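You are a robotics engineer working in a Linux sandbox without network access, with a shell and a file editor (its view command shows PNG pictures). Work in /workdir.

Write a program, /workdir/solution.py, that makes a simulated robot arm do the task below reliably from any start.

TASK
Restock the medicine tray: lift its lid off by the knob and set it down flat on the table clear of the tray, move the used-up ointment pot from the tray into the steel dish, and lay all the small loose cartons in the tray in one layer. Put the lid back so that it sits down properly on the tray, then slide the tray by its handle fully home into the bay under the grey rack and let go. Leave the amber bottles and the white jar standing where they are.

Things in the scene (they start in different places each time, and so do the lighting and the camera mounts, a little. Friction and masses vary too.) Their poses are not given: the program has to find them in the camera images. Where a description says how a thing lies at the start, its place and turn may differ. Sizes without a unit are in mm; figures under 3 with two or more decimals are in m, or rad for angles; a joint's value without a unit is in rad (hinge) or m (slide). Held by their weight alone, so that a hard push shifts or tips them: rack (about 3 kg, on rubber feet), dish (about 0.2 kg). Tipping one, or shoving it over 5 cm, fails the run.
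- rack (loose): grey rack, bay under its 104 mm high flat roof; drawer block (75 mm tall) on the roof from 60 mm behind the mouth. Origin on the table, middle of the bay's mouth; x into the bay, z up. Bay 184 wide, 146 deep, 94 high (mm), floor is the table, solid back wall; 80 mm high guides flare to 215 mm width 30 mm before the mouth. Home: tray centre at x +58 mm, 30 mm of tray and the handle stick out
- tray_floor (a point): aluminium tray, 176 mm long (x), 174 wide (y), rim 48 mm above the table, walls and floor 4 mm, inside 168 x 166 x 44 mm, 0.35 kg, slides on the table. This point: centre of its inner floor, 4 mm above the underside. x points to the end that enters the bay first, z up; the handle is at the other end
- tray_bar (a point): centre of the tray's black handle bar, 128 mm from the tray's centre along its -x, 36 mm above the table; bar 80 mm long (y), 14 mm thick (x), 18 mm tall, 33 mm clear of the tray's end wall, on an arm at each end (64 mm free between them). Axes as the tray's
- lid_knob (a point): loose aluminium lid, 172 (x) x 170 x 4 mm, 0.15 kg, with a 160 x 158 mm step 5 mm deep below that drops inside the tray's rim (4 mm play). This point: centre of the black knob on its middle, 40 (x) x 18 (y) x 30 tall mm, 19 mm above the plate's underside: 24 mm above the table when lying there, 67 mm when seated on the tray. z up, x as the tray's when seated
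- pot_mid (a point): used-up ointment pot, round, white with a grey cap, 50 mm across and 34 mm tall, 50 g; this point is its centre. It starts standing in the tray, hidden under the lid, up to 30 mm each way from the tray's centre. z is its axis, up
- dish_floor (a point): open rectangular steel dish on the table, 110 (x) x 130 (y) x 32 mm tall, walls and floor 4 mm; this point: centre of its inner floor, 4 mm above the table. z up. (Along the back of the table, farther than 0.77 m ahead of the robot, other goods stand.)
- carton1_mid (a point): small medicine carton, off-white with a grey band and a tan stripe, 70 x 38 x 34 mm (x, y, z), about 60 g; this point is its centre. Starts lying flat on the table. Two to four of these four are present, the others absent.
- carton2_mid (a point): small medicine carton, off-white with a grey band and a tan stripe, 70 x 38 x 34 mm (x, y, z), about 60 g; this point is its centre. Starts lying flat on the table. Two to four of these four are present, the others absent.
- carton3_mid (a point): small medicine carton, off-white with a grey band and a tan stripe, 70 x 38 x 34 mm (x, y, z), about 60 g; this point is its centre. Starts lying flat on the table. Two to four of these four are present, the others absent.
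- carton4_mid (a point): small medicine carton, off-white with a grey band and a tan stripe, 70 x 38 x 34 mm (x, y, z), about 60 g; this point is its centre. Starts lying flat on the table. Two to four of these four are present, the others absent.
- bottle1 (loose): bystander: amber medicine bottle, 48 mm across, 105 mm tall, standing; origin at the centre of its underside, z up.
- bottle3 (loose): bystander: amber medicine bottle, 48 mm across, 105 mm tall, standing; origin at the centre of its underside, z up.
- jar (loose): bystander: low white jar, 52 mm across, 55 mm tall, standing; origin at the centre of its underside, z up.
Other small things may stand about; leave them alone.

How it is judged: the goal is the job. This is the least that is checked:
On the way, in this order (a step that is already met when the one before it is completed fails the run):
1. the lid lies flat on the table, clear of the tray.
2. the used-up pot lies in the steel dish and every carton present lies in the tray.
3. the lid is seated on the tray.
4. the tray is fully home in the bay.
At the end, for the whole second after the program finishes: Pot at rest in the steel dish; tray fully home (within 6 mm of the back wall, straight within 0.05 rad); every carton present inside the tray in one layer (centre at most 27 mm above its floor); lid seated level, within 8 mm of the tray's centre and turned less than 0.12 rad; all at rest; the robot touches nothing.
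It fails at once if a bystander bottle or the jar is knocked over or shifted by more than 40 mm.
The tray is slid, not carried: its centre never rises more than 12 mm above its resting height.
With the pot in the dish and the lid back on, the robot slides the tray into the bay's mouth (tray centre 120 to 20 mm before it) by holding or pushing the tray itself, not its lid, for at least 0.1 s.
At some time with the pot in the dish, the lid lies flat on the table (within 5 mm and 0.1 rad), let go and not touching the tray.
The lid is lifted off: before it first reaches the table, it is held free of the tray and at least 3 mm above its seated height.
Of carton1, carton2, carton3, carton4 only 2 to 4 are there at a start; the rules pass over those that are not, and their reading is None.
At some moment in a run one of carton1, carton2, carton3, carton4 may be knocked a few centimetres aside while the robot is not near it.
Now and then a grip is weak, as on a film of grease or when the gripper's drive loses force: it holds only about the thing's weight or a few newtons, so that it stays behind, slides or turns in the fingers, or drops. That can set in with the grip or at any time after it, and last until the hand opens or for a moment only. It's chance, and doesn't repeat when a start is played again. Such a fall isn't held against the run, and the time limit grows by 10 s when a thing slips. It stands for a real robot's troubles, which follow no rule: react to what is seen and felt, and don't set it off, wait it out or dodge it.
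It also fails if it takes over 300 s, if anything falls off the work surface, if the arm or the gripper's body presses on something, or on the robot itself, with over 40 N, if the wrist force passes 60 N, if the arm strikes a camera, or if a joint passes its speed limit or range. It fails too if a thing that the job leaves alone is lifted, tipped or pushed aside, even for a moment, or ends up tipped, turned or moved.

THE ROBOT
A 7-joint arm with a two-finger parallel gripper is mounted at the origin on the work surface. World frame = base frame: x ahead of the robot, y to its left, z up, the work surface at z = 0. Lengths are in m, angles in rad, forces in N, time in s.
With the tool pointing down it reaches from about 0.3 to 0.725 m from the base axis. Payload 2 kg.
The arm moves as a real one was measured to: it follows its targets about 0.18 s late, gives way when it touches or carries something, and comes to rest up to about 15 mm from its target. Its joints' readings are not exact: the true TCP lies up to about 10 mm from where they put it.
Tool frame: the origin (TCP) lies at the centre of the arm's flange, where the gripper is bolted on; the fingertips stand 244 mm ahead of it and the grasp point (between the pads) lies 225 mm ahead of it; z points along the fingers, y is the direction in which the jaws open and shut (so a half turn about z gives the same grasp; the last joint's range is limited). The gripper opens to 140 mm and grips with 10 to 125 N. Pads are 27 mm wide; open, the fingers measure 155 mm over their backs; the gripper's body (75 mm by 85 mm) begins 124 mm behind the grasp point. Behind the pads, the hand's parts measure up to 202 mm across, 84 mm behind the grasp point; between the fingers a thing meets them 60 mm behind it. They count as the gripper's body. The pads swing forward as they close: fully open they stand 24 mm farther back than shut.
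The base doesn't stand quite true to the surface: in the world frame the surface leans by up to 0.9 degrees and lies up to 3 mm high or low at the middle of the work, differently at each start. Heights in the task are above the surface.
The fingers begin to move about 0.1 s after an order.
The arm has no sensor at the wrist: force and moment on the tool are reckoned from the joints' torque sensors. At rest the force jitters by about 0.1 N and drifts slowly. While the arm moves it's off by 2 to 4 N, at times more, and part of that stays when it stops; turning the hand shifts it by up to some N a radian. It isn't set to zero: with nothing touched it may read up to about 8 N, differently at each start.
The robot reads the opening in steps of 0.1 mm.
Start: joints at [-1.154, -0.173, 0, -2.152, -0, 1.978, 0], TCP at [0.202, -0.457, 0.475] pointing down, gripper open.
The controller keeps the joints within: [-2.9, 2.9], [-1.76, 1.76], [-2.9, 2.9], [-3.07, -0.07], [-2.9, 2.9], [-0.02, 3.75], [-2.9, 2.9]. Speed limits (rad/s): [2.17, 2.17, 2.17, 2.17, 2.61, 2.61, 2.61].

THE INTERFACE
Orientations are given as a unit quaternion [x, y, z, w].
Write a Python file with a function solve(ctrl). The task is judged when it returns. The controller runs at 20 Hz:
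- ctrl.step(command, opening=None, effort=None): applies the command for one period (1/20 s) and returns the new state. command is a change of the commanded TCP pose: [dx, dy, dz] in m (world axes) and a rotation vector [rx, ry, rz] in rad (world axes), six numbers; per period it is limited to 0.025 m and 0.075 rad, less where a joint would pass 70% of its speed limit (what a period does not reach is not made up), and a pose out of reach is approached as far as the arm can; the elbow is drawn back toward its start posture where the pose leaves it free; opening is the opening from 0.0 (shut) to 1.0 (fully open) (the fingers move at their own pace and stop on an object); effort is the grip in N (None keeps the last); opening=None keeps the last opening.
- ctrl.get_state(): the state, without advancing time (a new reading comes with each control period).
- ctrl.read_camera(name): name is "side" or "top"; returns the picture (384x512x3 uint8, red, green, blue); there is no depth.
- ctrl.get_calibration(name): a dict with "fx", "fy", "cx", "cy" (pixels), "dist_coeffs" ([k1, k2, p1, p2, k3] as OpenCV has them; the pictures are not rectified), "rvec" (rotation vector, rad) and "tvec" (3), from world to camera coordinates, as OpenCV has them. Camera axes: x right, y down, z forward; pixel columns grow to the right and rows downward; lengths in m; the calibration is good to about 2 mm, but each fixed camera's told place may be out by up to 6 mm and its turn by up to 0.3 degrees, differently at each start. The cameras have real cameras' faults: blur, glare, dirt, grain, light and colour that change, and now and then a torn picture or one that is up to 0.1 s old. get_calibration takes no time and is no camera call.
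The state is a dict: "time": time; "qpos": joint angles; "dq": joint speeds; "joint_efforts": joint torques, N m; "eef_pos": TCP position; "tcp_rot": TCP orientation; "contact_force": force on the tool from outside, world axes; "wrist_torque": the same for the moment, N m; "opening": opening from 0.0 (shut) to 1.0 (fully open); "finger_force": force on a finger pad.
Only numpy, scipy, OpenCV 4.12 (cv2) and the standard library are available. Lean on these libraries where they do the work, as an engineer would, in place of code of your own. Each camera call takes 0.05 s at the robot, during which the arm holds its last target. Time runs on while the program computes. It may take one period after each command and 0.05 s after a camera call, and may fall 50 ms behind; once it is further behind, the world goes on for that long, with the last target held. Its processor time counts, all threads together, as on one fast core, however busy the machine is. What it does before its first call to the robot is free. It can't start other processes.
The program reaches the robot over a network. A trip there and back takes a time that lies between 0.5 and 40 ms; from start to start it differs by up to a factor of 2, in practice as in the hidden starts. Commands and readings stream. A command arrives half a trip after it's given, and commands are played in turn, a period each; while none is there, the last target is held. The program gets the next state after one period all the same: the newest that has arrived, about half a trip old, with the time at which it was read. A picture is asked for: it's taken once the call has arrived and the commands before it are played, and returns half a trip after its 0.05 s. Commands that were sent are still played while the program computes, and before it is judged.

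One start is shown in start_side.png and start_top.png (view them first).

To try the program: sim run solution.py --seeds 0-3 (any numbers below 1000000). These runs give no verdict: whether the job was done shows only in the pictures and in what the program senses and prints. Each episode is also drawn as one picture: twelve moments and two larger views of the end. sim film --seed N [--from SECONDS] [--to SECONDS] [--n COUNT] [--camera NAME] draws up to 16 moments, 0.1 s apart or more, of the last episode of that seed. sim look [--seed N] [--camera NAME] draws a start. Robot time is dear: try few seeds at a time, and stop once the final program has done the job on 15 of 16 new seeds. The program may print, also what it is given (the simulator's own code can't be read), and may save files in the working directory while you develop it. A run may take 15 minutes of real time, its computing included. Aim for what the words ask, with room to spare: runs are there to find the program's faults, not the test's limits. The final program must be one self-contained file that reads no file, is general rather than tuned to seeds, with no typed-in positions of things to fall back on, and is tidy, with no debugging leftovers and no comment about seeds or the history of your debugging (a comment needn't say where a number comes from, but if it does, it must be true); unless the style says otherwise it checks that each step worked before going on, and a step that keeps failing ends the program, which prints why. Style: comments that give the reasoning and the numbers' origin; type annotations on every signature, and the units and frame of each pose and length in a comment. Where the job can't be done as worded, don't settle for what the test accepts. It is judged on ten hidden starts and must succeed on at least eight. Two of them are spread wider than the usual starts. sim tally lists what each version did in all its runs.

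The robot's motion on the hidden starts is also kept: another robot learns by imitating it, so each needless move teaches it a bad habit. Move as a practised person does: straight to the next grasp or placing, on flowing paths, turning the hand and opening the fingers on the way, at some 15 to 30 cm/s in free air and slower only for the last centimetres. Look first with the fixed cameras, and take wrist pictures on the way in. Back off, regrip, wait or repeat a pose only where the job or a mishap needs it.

View /workdir/start_side.png

View /workdir/start_top.png

```bash
cd /workdir; ls -la; sim --help; sim run --help; sim look --help; sim film --help; nproc; python3 -c "import cv2,scipy,numpy,sys;print(cv2.__version__,scipy.__version__,numpy.__version__,sys.version)"
```

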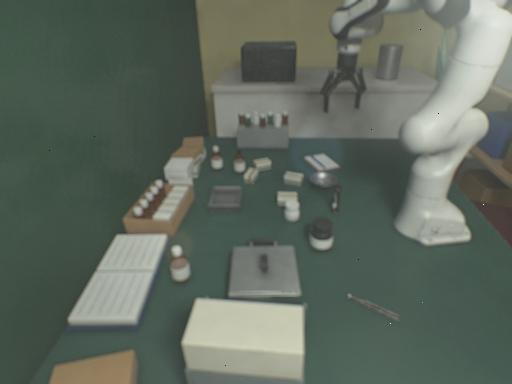

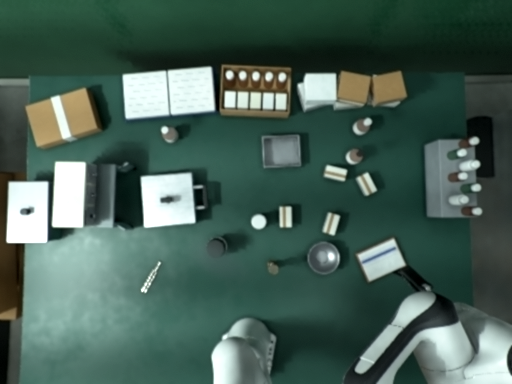

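```text
total 452
drwxr-xr-x  3 agent agent   4096 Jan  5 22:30 .
drwxr-xr-x 23 root  root    4096 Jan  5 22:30 ..
drwxr-xr-x  2 agent agent   4096 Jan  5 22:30 pics
-rw-r--r--  1 agent agent 224714 Jan  1  1970 start_side.png
-rw-r--r--  1 agent agent 221673 Jan  1  1970 start_top.png
usage: sim [-h] {run,look,film,tally} ...

positional arguments:
  {run,look,film,tally}

options:
  -h, --help            show this help message and exit
usage: sim run [-h] [--seeds SEEDS] [--film] program

positional arguments:
  program

options:
  -h, --help     show this help message and exit
  --seeds SEEDS
  --film
usage: sim look [-h] [--seed SEED] [--camera CAMERA]

options:
  -h, --help       show this help message and exit
  --seed SEED
  --camera CAMERA
usage: sim film [-h] [--seed SEED] [--from START] [--to STOP] [--n N]
                [--camera CAMERA]

options:
  -h, --help       show this help message and exit
  --seed SEED
  --from START
  --to STOP
  --n N
  --camera CAMERA
4
4.12.0 1.16.1 2.3.5 3.13.15 (main, Aug  5 2026, 12:25:43) [GCC 15.3.0]
```

```bash
cd /workdir; sim tally; sim look --seed 1 --camera top; sim look --seed 2; ls -la pics; python3 -c "
import cv2
for n in ['top','side']:
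    a=cv2.imread(f'start_{n}.png'); cv2.imwrite(f'/tmp/{n}.png',cv2.resize(a,None,fx=3,fy=3,interpolation=cv2.INTER_CUBIC))"
```

View /tmp/top.png

View /tmp/side.png

```text
no runs yet
picture: /workdir/pics/look_1.png
picture: /workdir/pics/look_2.png
total 448
drwxr-xr-x 2 agent agent   4096 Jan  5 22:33 .
drwxr-xr-x 3 agent agent   4096 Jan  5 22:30 ..
-rw-r--r-- 1 agent agent 213107 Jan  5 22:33 look_1.png
-rw-r--r-- 1 agent agent 231212 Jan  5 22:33 look_2.png
```

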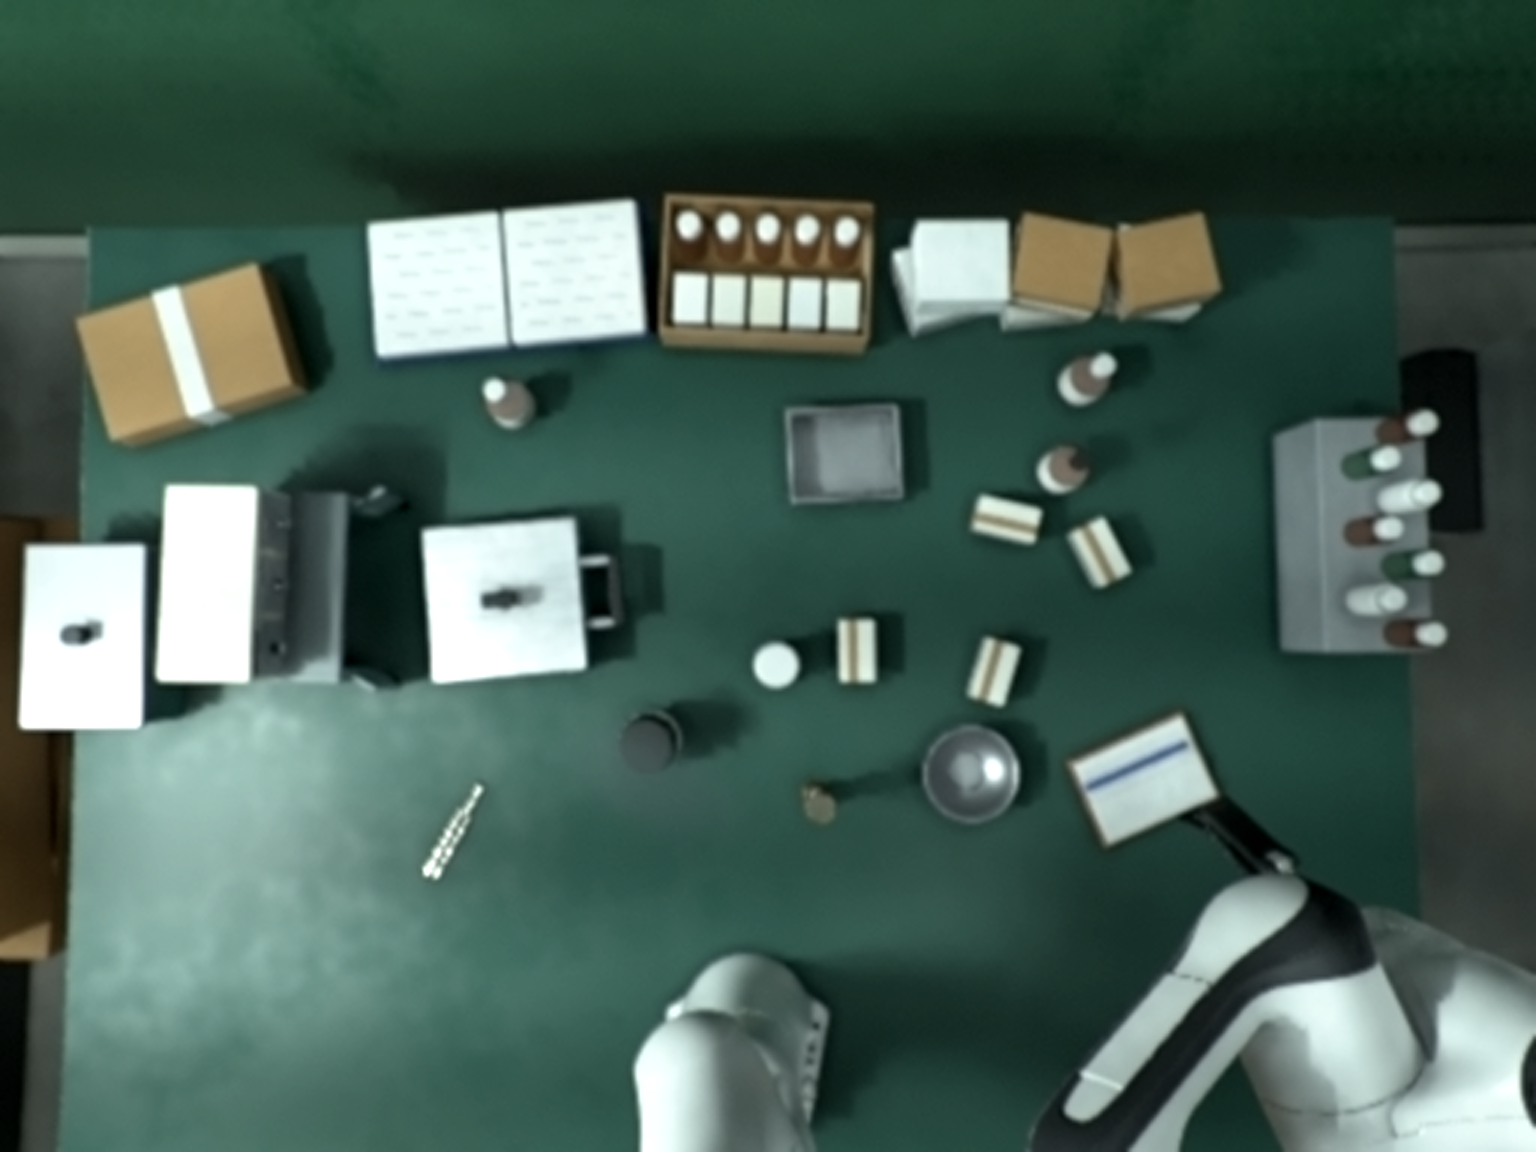

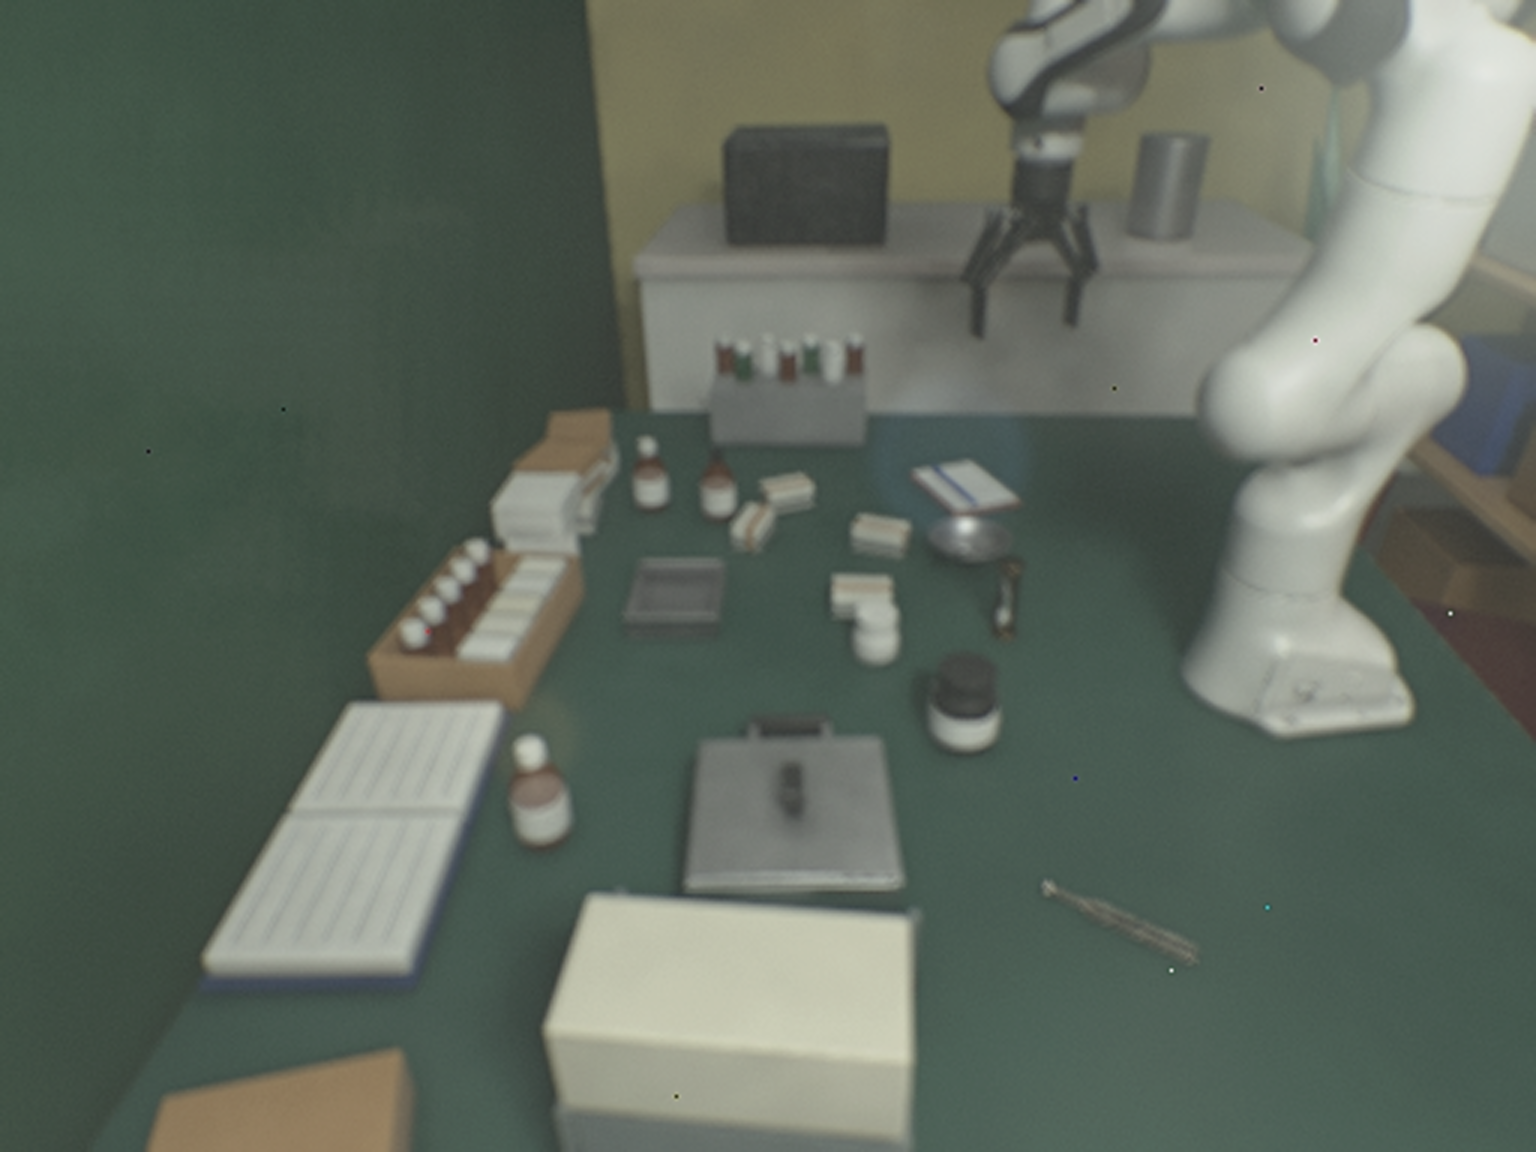

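```bash
cd /workdir; mkdir -p looks; time (for s in $(seq 0 11); do for c in top side; do sim look --seed $s --camera $c >/dev/null; cp pics/look_$s.png looks/${c}_$s.png; done; done); python3 -c "
import cv2,numpy as np
for c in ['top','side']:
    im=[cv2.imread(f'looks/{c}_{s}.png') for s in range(12)]
    print(im[0].shape)
    cv2.imwrite(f'/tmp/{c}.png',np.vstack([np.hstack(im[i:i+3]) for i in range(0,12,3)]))"
```

View /tmp/top.png

View /tmp/side.png

```text
cp: cannot stat 'pics/look_0.png': No such file or directory
cp: cannot stat 'pics/look_0.png': No such file or directory

real	0m44.857s
user	0m0.738s
sys	0m0.271s
[ WARN:0@0.009] global loadsave.cpp:275 findDecoder imread_('looks/top_0.png'): can't open/read file: check file path/integrity
Traceback (most recent call last):
  File "<string>", line 5, in <module>
    print(im[0].shape)
          ^^^^^^^^^^^
AttributeError: 'NoneType' object has no attribute 'shape'
```

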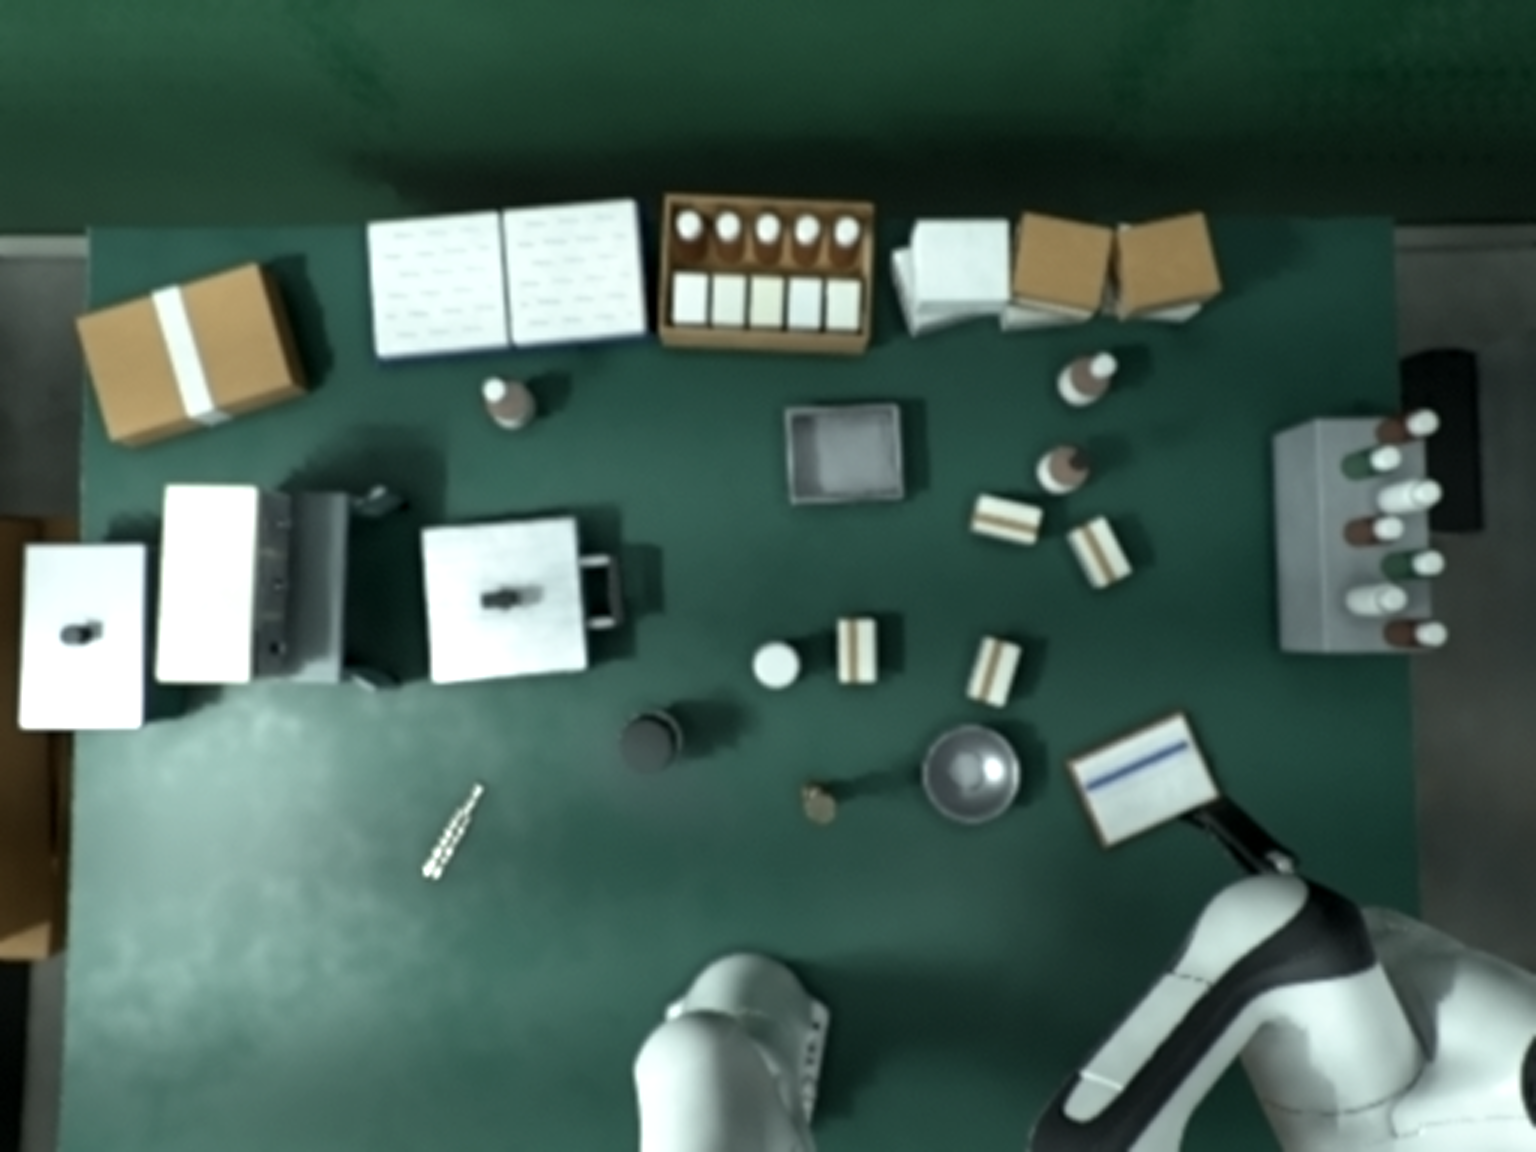

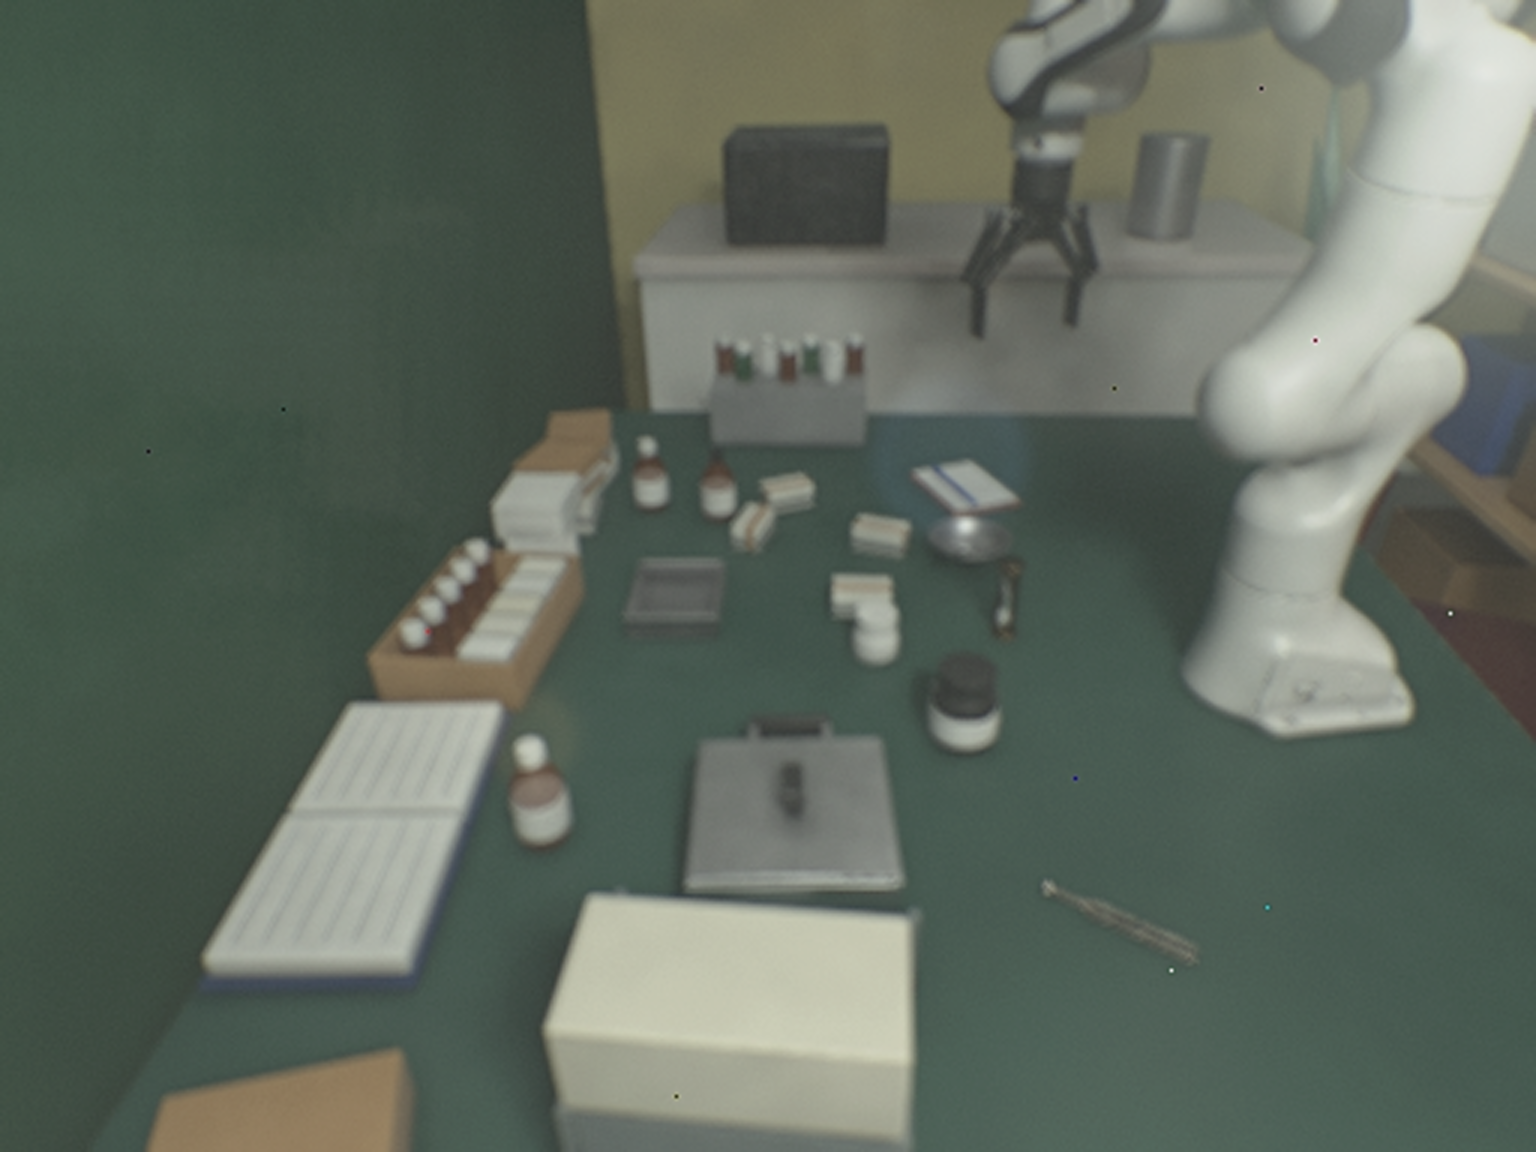

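```bash
cd /workdir; ls pics; for s in 12; do for c in top side; do sim look --seed $s --camera $c ; cp pics/look_$s.png looks/${c}_$s.png; done; done; python3 -c "
import cv2,numpy as np
for c in ['top','side']:
    im=[cv2.imread(f'looks/{c}_{s}.png') for s in range(1,13)]
    print(im[0].shape)
    cv2.imwrite(f'/tmp/{c}.png',np.vstack([np.hstack(im[i:i+3]) for i in range(0,12,3)]))"
```

View /tmp/top.png

View /tmp/side.png

```text
look_1.png
look_10.png
look_11.png
look_12.png
look_13.png
look_14.png
look_15.png
look_16.png
look_17.png
look_18.png
look_19.png
look_2.png
look_20.png
look_21.png
look_22.png
look_23.png
look_24.png
look_25.png
look_26.png
look_3.png
look_4.png
look_5.png
look_6.png
look_7.png
look_8.png
look_9.png
picture: /workdir/pics/look_27.png
picture: /workdir/pics/look_28.png
(384, 512, 3)
(384, 512, 3)
```

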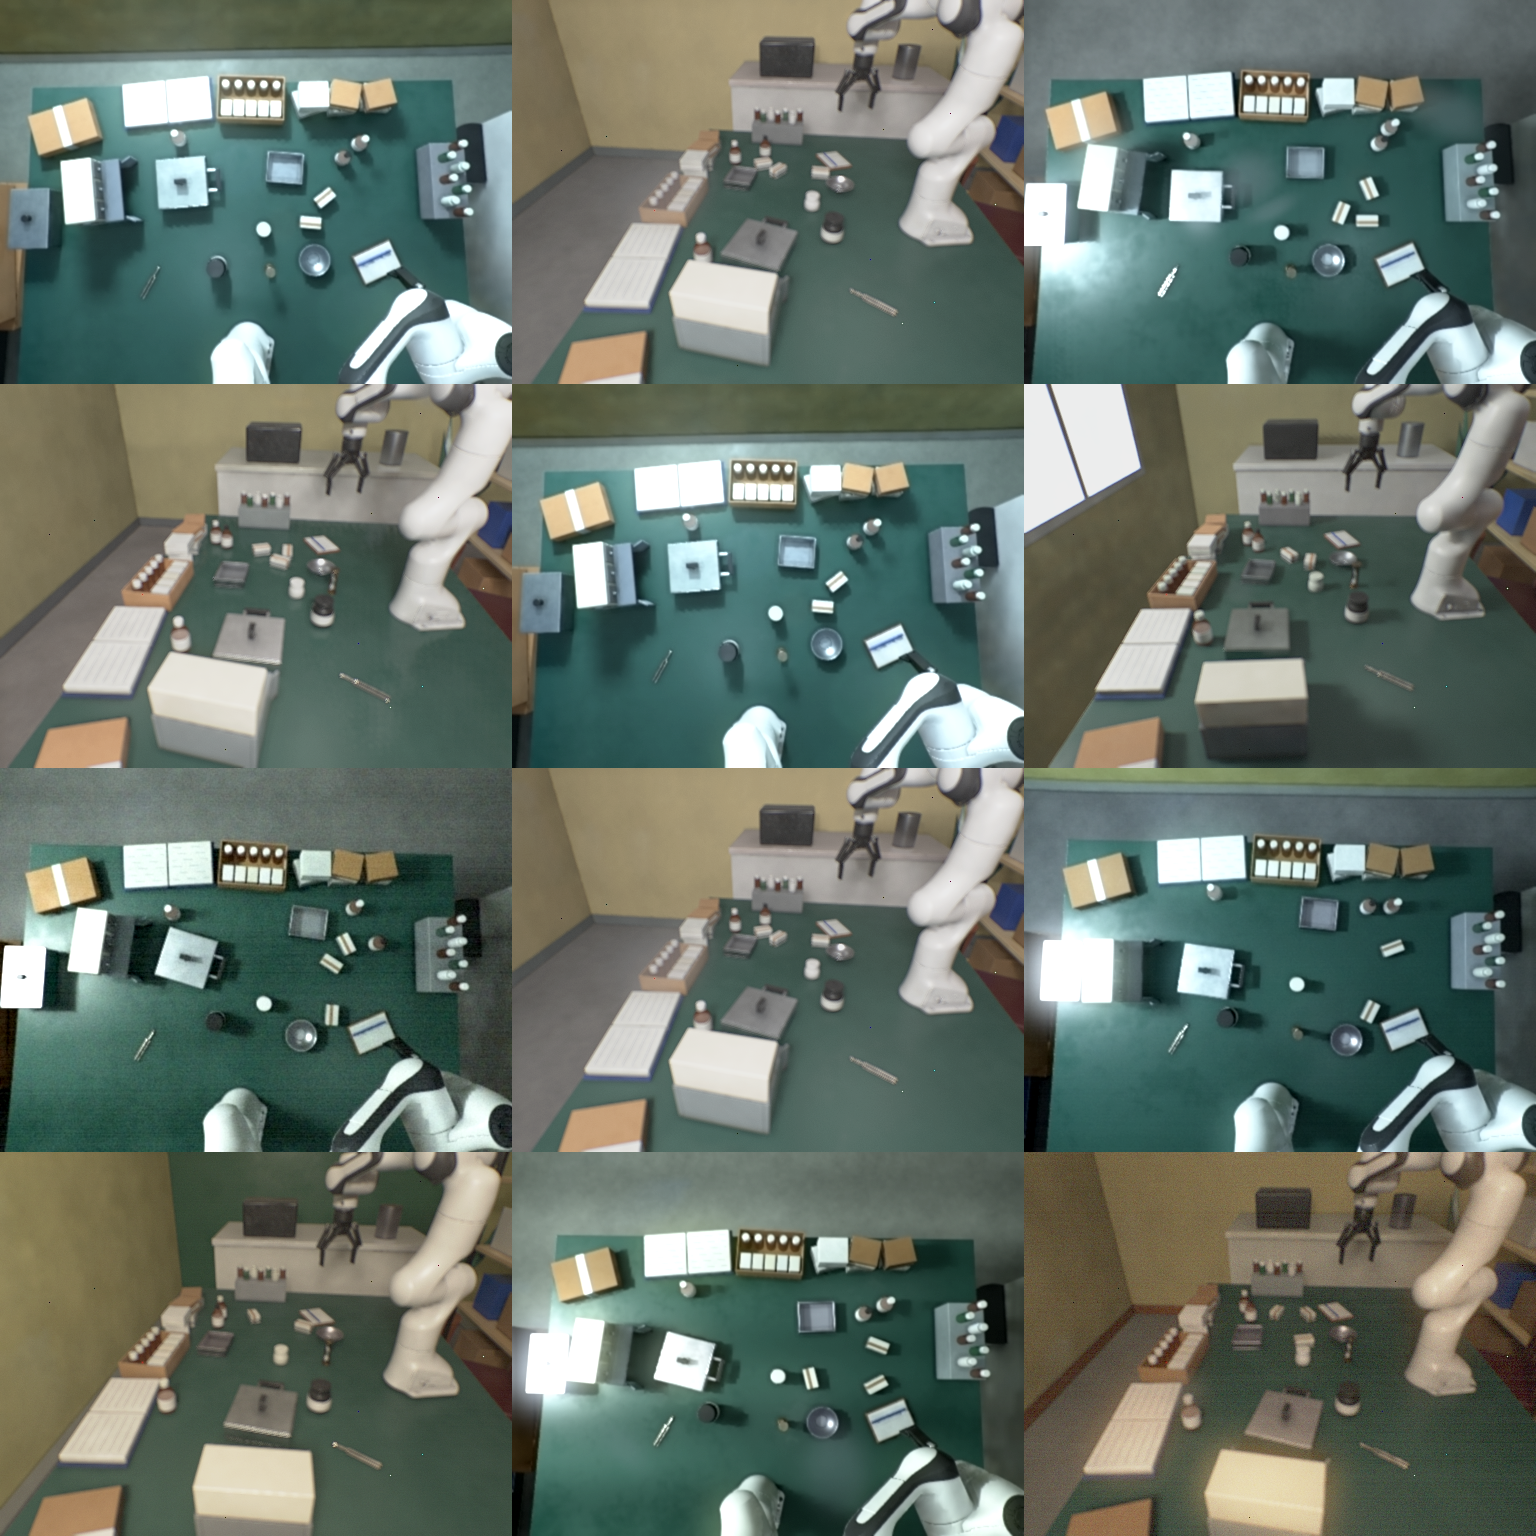

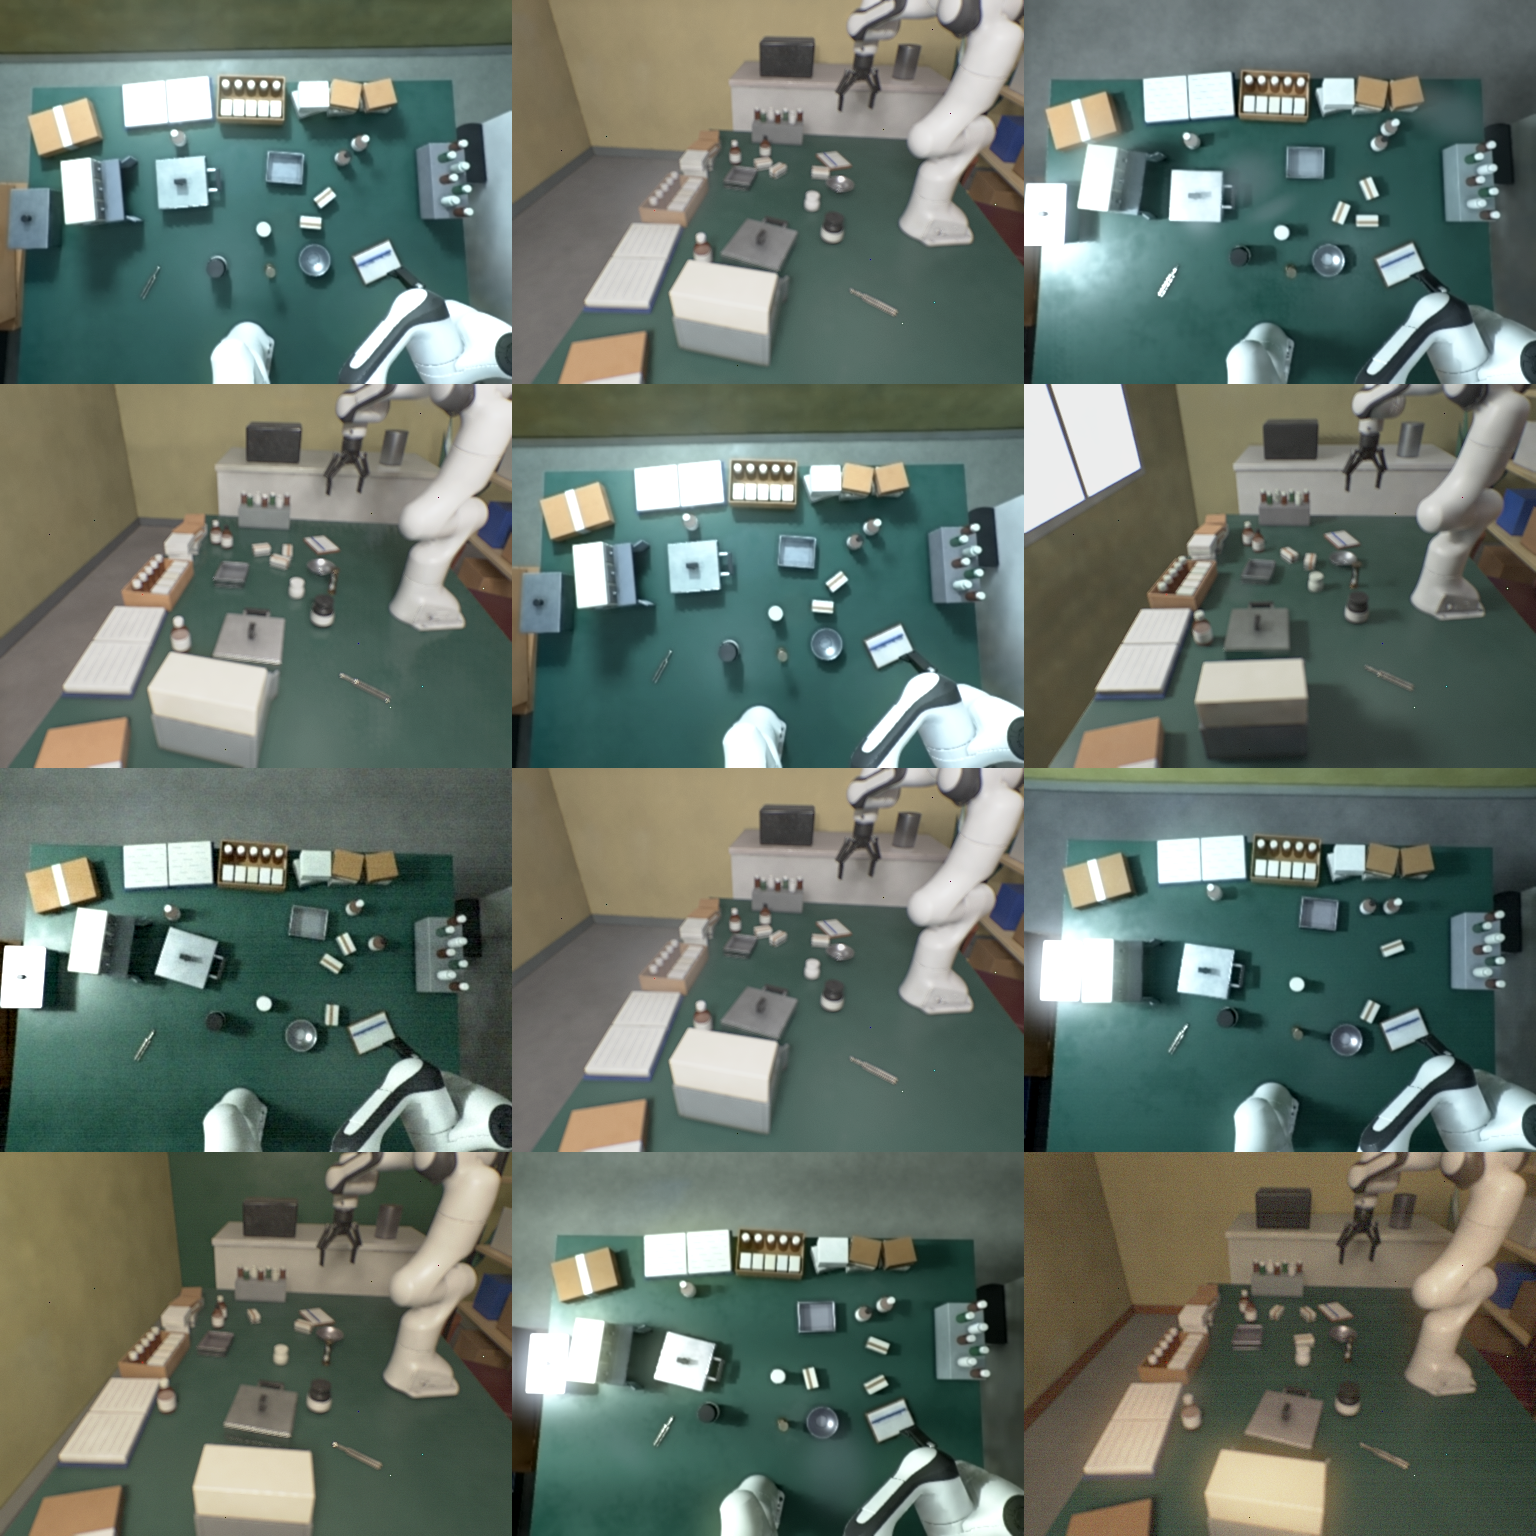

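```bash
cd /workdir; rm -r looks; mkdir -p dev data; cat > dev/capture.py <<'E'
import pickle, time, os, numpy as np
def solve(ctrl):
    d={'cal':{n:ctrl.get_calibration(n) for n in ('top','side')},'top':[],'side':[],'state':ctrl.get_state()}
    for i in range(4):
        for n in ('top','side'): d[n].append(ctrl.read_camera(n))
    name='cap_%d.pkl'%(int(abs(d['cal']['top']['tvec'][0])*1e9))
    pickle.dump(d,open(name,'wb'))
    print(name, os.getcwd()); print(d['cal']); print(d['state']); print(ctrl.get_state()['time'])
E
time sim run dev/capture.py --seeds 0-1; ls . pics; sim tally
```

```text
seed 0: ran (1.84 s)
  peaks (forces smoothed over 0.04 s; joint_speed as a share of its limit): {'wrist_N': 0.09, 'joint_speed': 0.0}
  printed:
    cap_42427925.pkl /workdir
    {'top': {'fx': 338.62399999999997, 'fy': 338.62399999999997, 'cx': 255.5, 'cy': 191.5, 'dist_coeffs': array([-0.05,  0.06,  0.  ,  0.  ,  0.  ]), 'rvec': array([ 2.16796399, -2.18452324,  0.08376384]), 'tvec': array([-0.04242793,  0.53100863,  1.16919709])}, 'side': {'fx': 330.5333333333333, 'fy': 330.5333333333333, 'cx': 255.5, 'cy': 191.5, 'dist_coeffs': array([-0.,  0.,  0.,  0.,  0.]), 'rvec': array([ 0.15289202, -2.7075343 ,  1.51440728]), 'tvec': array([0.51927595, 0.11845272, 1.10195859])}}
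    {'time': 0.0, 'qpos': array([-1.15401189e+00, -1.74340833e-01,  6.15059015e-05, -2.15073020e+00,
            7.46359526e-11,  1.97806434e+00,  2.23687252e-05]), 'dq': array([-0.00186474, -0.00073505, -0.00169955, -0.0005158 ,  0.0005163 ,
            0.00291785,  0.00047593]), 'joint_efforts': array([ -1.66817777, -27.08090216,  -1.84399798,  26.07159817,
             0.23444362,   3.28080034,   0.23872802]), 'eef_pos': array([ 0.20244525, -0.45719618,  0.47599587]), 'tcp_rot': array([ 8.38109841e-01, -5.45500864e-01,  6.99005207e-04,  4.61304156e-04]), 'contact_force': array([ 2.15674221,  2.40985927, -3.92581168]), 'wrist_torque': array([ 0.36837936, -0.16822128,  0.09822853]), 'finger_force': 0.0, 'opening': 1.0}
    0.5333
seed 1: ran (1.88 s)
  peaks (forces smoothed over 0.04 s; joint_speed as a share of its limit): {'wrist_N': 0.12, 'joint_speed': 0.0}
  printed:
    cap_20968438.pkl /workdir
    {'top': {'fx': 338.62399999999997, 'fy': 338.62399999999997, 'cx': 255.5, 'cy': 191.5, 'dist_coeffs': array([-0.05,  0.06,  0.  ,  0.  ,  0.  ]), 'rvec': array([ 2.15789188, -2.20193666,  0.08698216]), 'tvec': array([-0.02096844,  0.52735633,  1.18989215])}, 'side': {'fx': 330.5333333333333, 'fy': 330.5333333333333, 'cx': 255.5, 'cy': 191.5, 'dist_coeffs': array([-0.,  0.,  0.,  0.,  0.]), 'rvec': array([ 0.0993568 , -2.70395723,  1.51012979]), 'tvec': array([0.52090597, 0.0935194 , 1.12605759])}}
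    {'time': 0.0, 'qpos': array([-1.15399752e+00, -1.74331740e-01,  2.73902119e-06, -2.15074584e+00,
            3.95275452e-06,  1.97809898e+00, -6.07470974e-06]), 'dq': array([-1.50119549e-03, -9.23566990e-05,  1.73468299e-03,  9.00292083e-04,
            4.17283933e-04,  9.69415191e-04,  7.52660468e-04]), 'joint_efforts': array([  1.11798468, -26.10502334,   1.03206971,  23.59984273,
             0.77435911,   2.26520392,   0.08623379]), 'eef_pos': array([ 0.20242512, -0.45720744,  0.47598698]), 'tcp_rot': array([ 8.38105301e-01, -5.45507832e-01,  7.06912627e-04,  4.58239581e-04]), 'contact_force': array([-0.12057944, -3.5347051 , -1.04570765]), 'wrist_torque': array([-0.00659694,  0.00984275, -0.04890005]), 'finger_force': 0.0, 'opening': 1.0}
    0.575
2 run
.:
cap_20968438.pkl
cap_42427925.pkl
data
dev
pics
start_side.png
start_top.png

pics:
look_1.png
look_10.png
look_11.png
look_12.png
look_13.png
look_14.png
look_15.png
look_16.png
look_17.png
look_18.png
look_19.png
look_2.png
look_20.png
look_21.png
look_22.png
look_23.png
look_24.png
look_25.png
look_26.png
look_27.png
look_28.png
look_3.png
look_4.png
look_5.png
look_6.png
look_7.png
look_8.png
look_9.png
version 1, dev/capture.py: 2 runs, on seeds 0-1; peak wrist force 0 N, highest fall 0 mm, largest shift of a thing to be left alone 0 mm
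The program as it stands hasn't run.

real	0m6.636s
user	0m0.048s
sys	0m0.004s
```

```bash
cd /workdir; mv cap_42427925.pkl data/s0.pkl; mv cap_20968438.pkl data/s1.pkl; sed -i "s/print(name, os.getcwd()).*/print(name)/" dev/capture.py; sim run dev/capture.py --seeds 2-29 > /tmp/o.txt; python3 - <<'E'
import re,os,pickle,cv2,numpy as np
t=open('/tmp/o.txt').read()
for s,n in re.findall(r'seed (\d+):.*?(cap_\d+\.pkl)',t,re.S): os.rename(n,f'data/s{s}.pkl')
print(t[-300:])
D=[pickle.load(open(f'data/s{s}.pkl','rb')) for s in range(30)]
for k in range(2):
    im=[cv2.putText(D[s]['top'][0][60:330,:,::-1].copy(),str(s),(5,20),0,.7,(0,0,255),2) for s in range(15*k,15*k+15)]
    cv2.imwrite(f'/tmp/m{k}.png',np.vstack([np.hstack(im[i:i+3]) for i in range(0,15,3)]))
for d in D[:10]:
    print([np.round(-cv2.Rodrigues(c['rvec'])[0].T@c['tvec'],3) for c in d['cal'].values()])
E
```

View /tmp/m0.png

View /tmp/m1.png

```text
thed over 0.04 s; joint_speed as a share of its limit): {'wrist_N': 0.06, 'joint_speed': 0.0}
  printed:
    cap_26035035.pkl
seed 29: ran (1.82 s)
  peaks (forces smoothed over 0.04 s; joint_speed as a share of its limit): {'wrist_N': 0.08, 'joint_speed': 0.0}
  printed:
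    cap_9424372.pkl
28 run

[array([ 0.432, -0.053,  1.209]), array([0.438, 0.926, 0.67 ])]
[array([ 0.43 , -0.031,  1.228]), array([0.445, 0.947, 0.673])]
[array([ 0.422, -0.028,  1.232]), array([0.431, 0.943, 0.704])]
[array([ 0.42 , -0.038,  1.23 ]), array([0.407, 0.953, 0.66 ])]
[array([ 0.426, -0.042,  1.235]), array([0.459, 0.921, 0.689])]
[array([ 0.425, -0.036,  1.218]), array([0.42 , 0.934, 0.69 ])]
[array([ 0.464, -0.05 ,  1.224]), array([0.445, 0.931, 0.678])]
[array([ 0.403, -0.057,  1.212]), array([0.414, 0.919, 0.692])]
[array([ 0.453, -0.022,  1.223]), array([0.456, 0.935, 0.696])]
[array([ 0.437, -0.027,  1.232]), array([0.457, 0.952, 0.676])]
```

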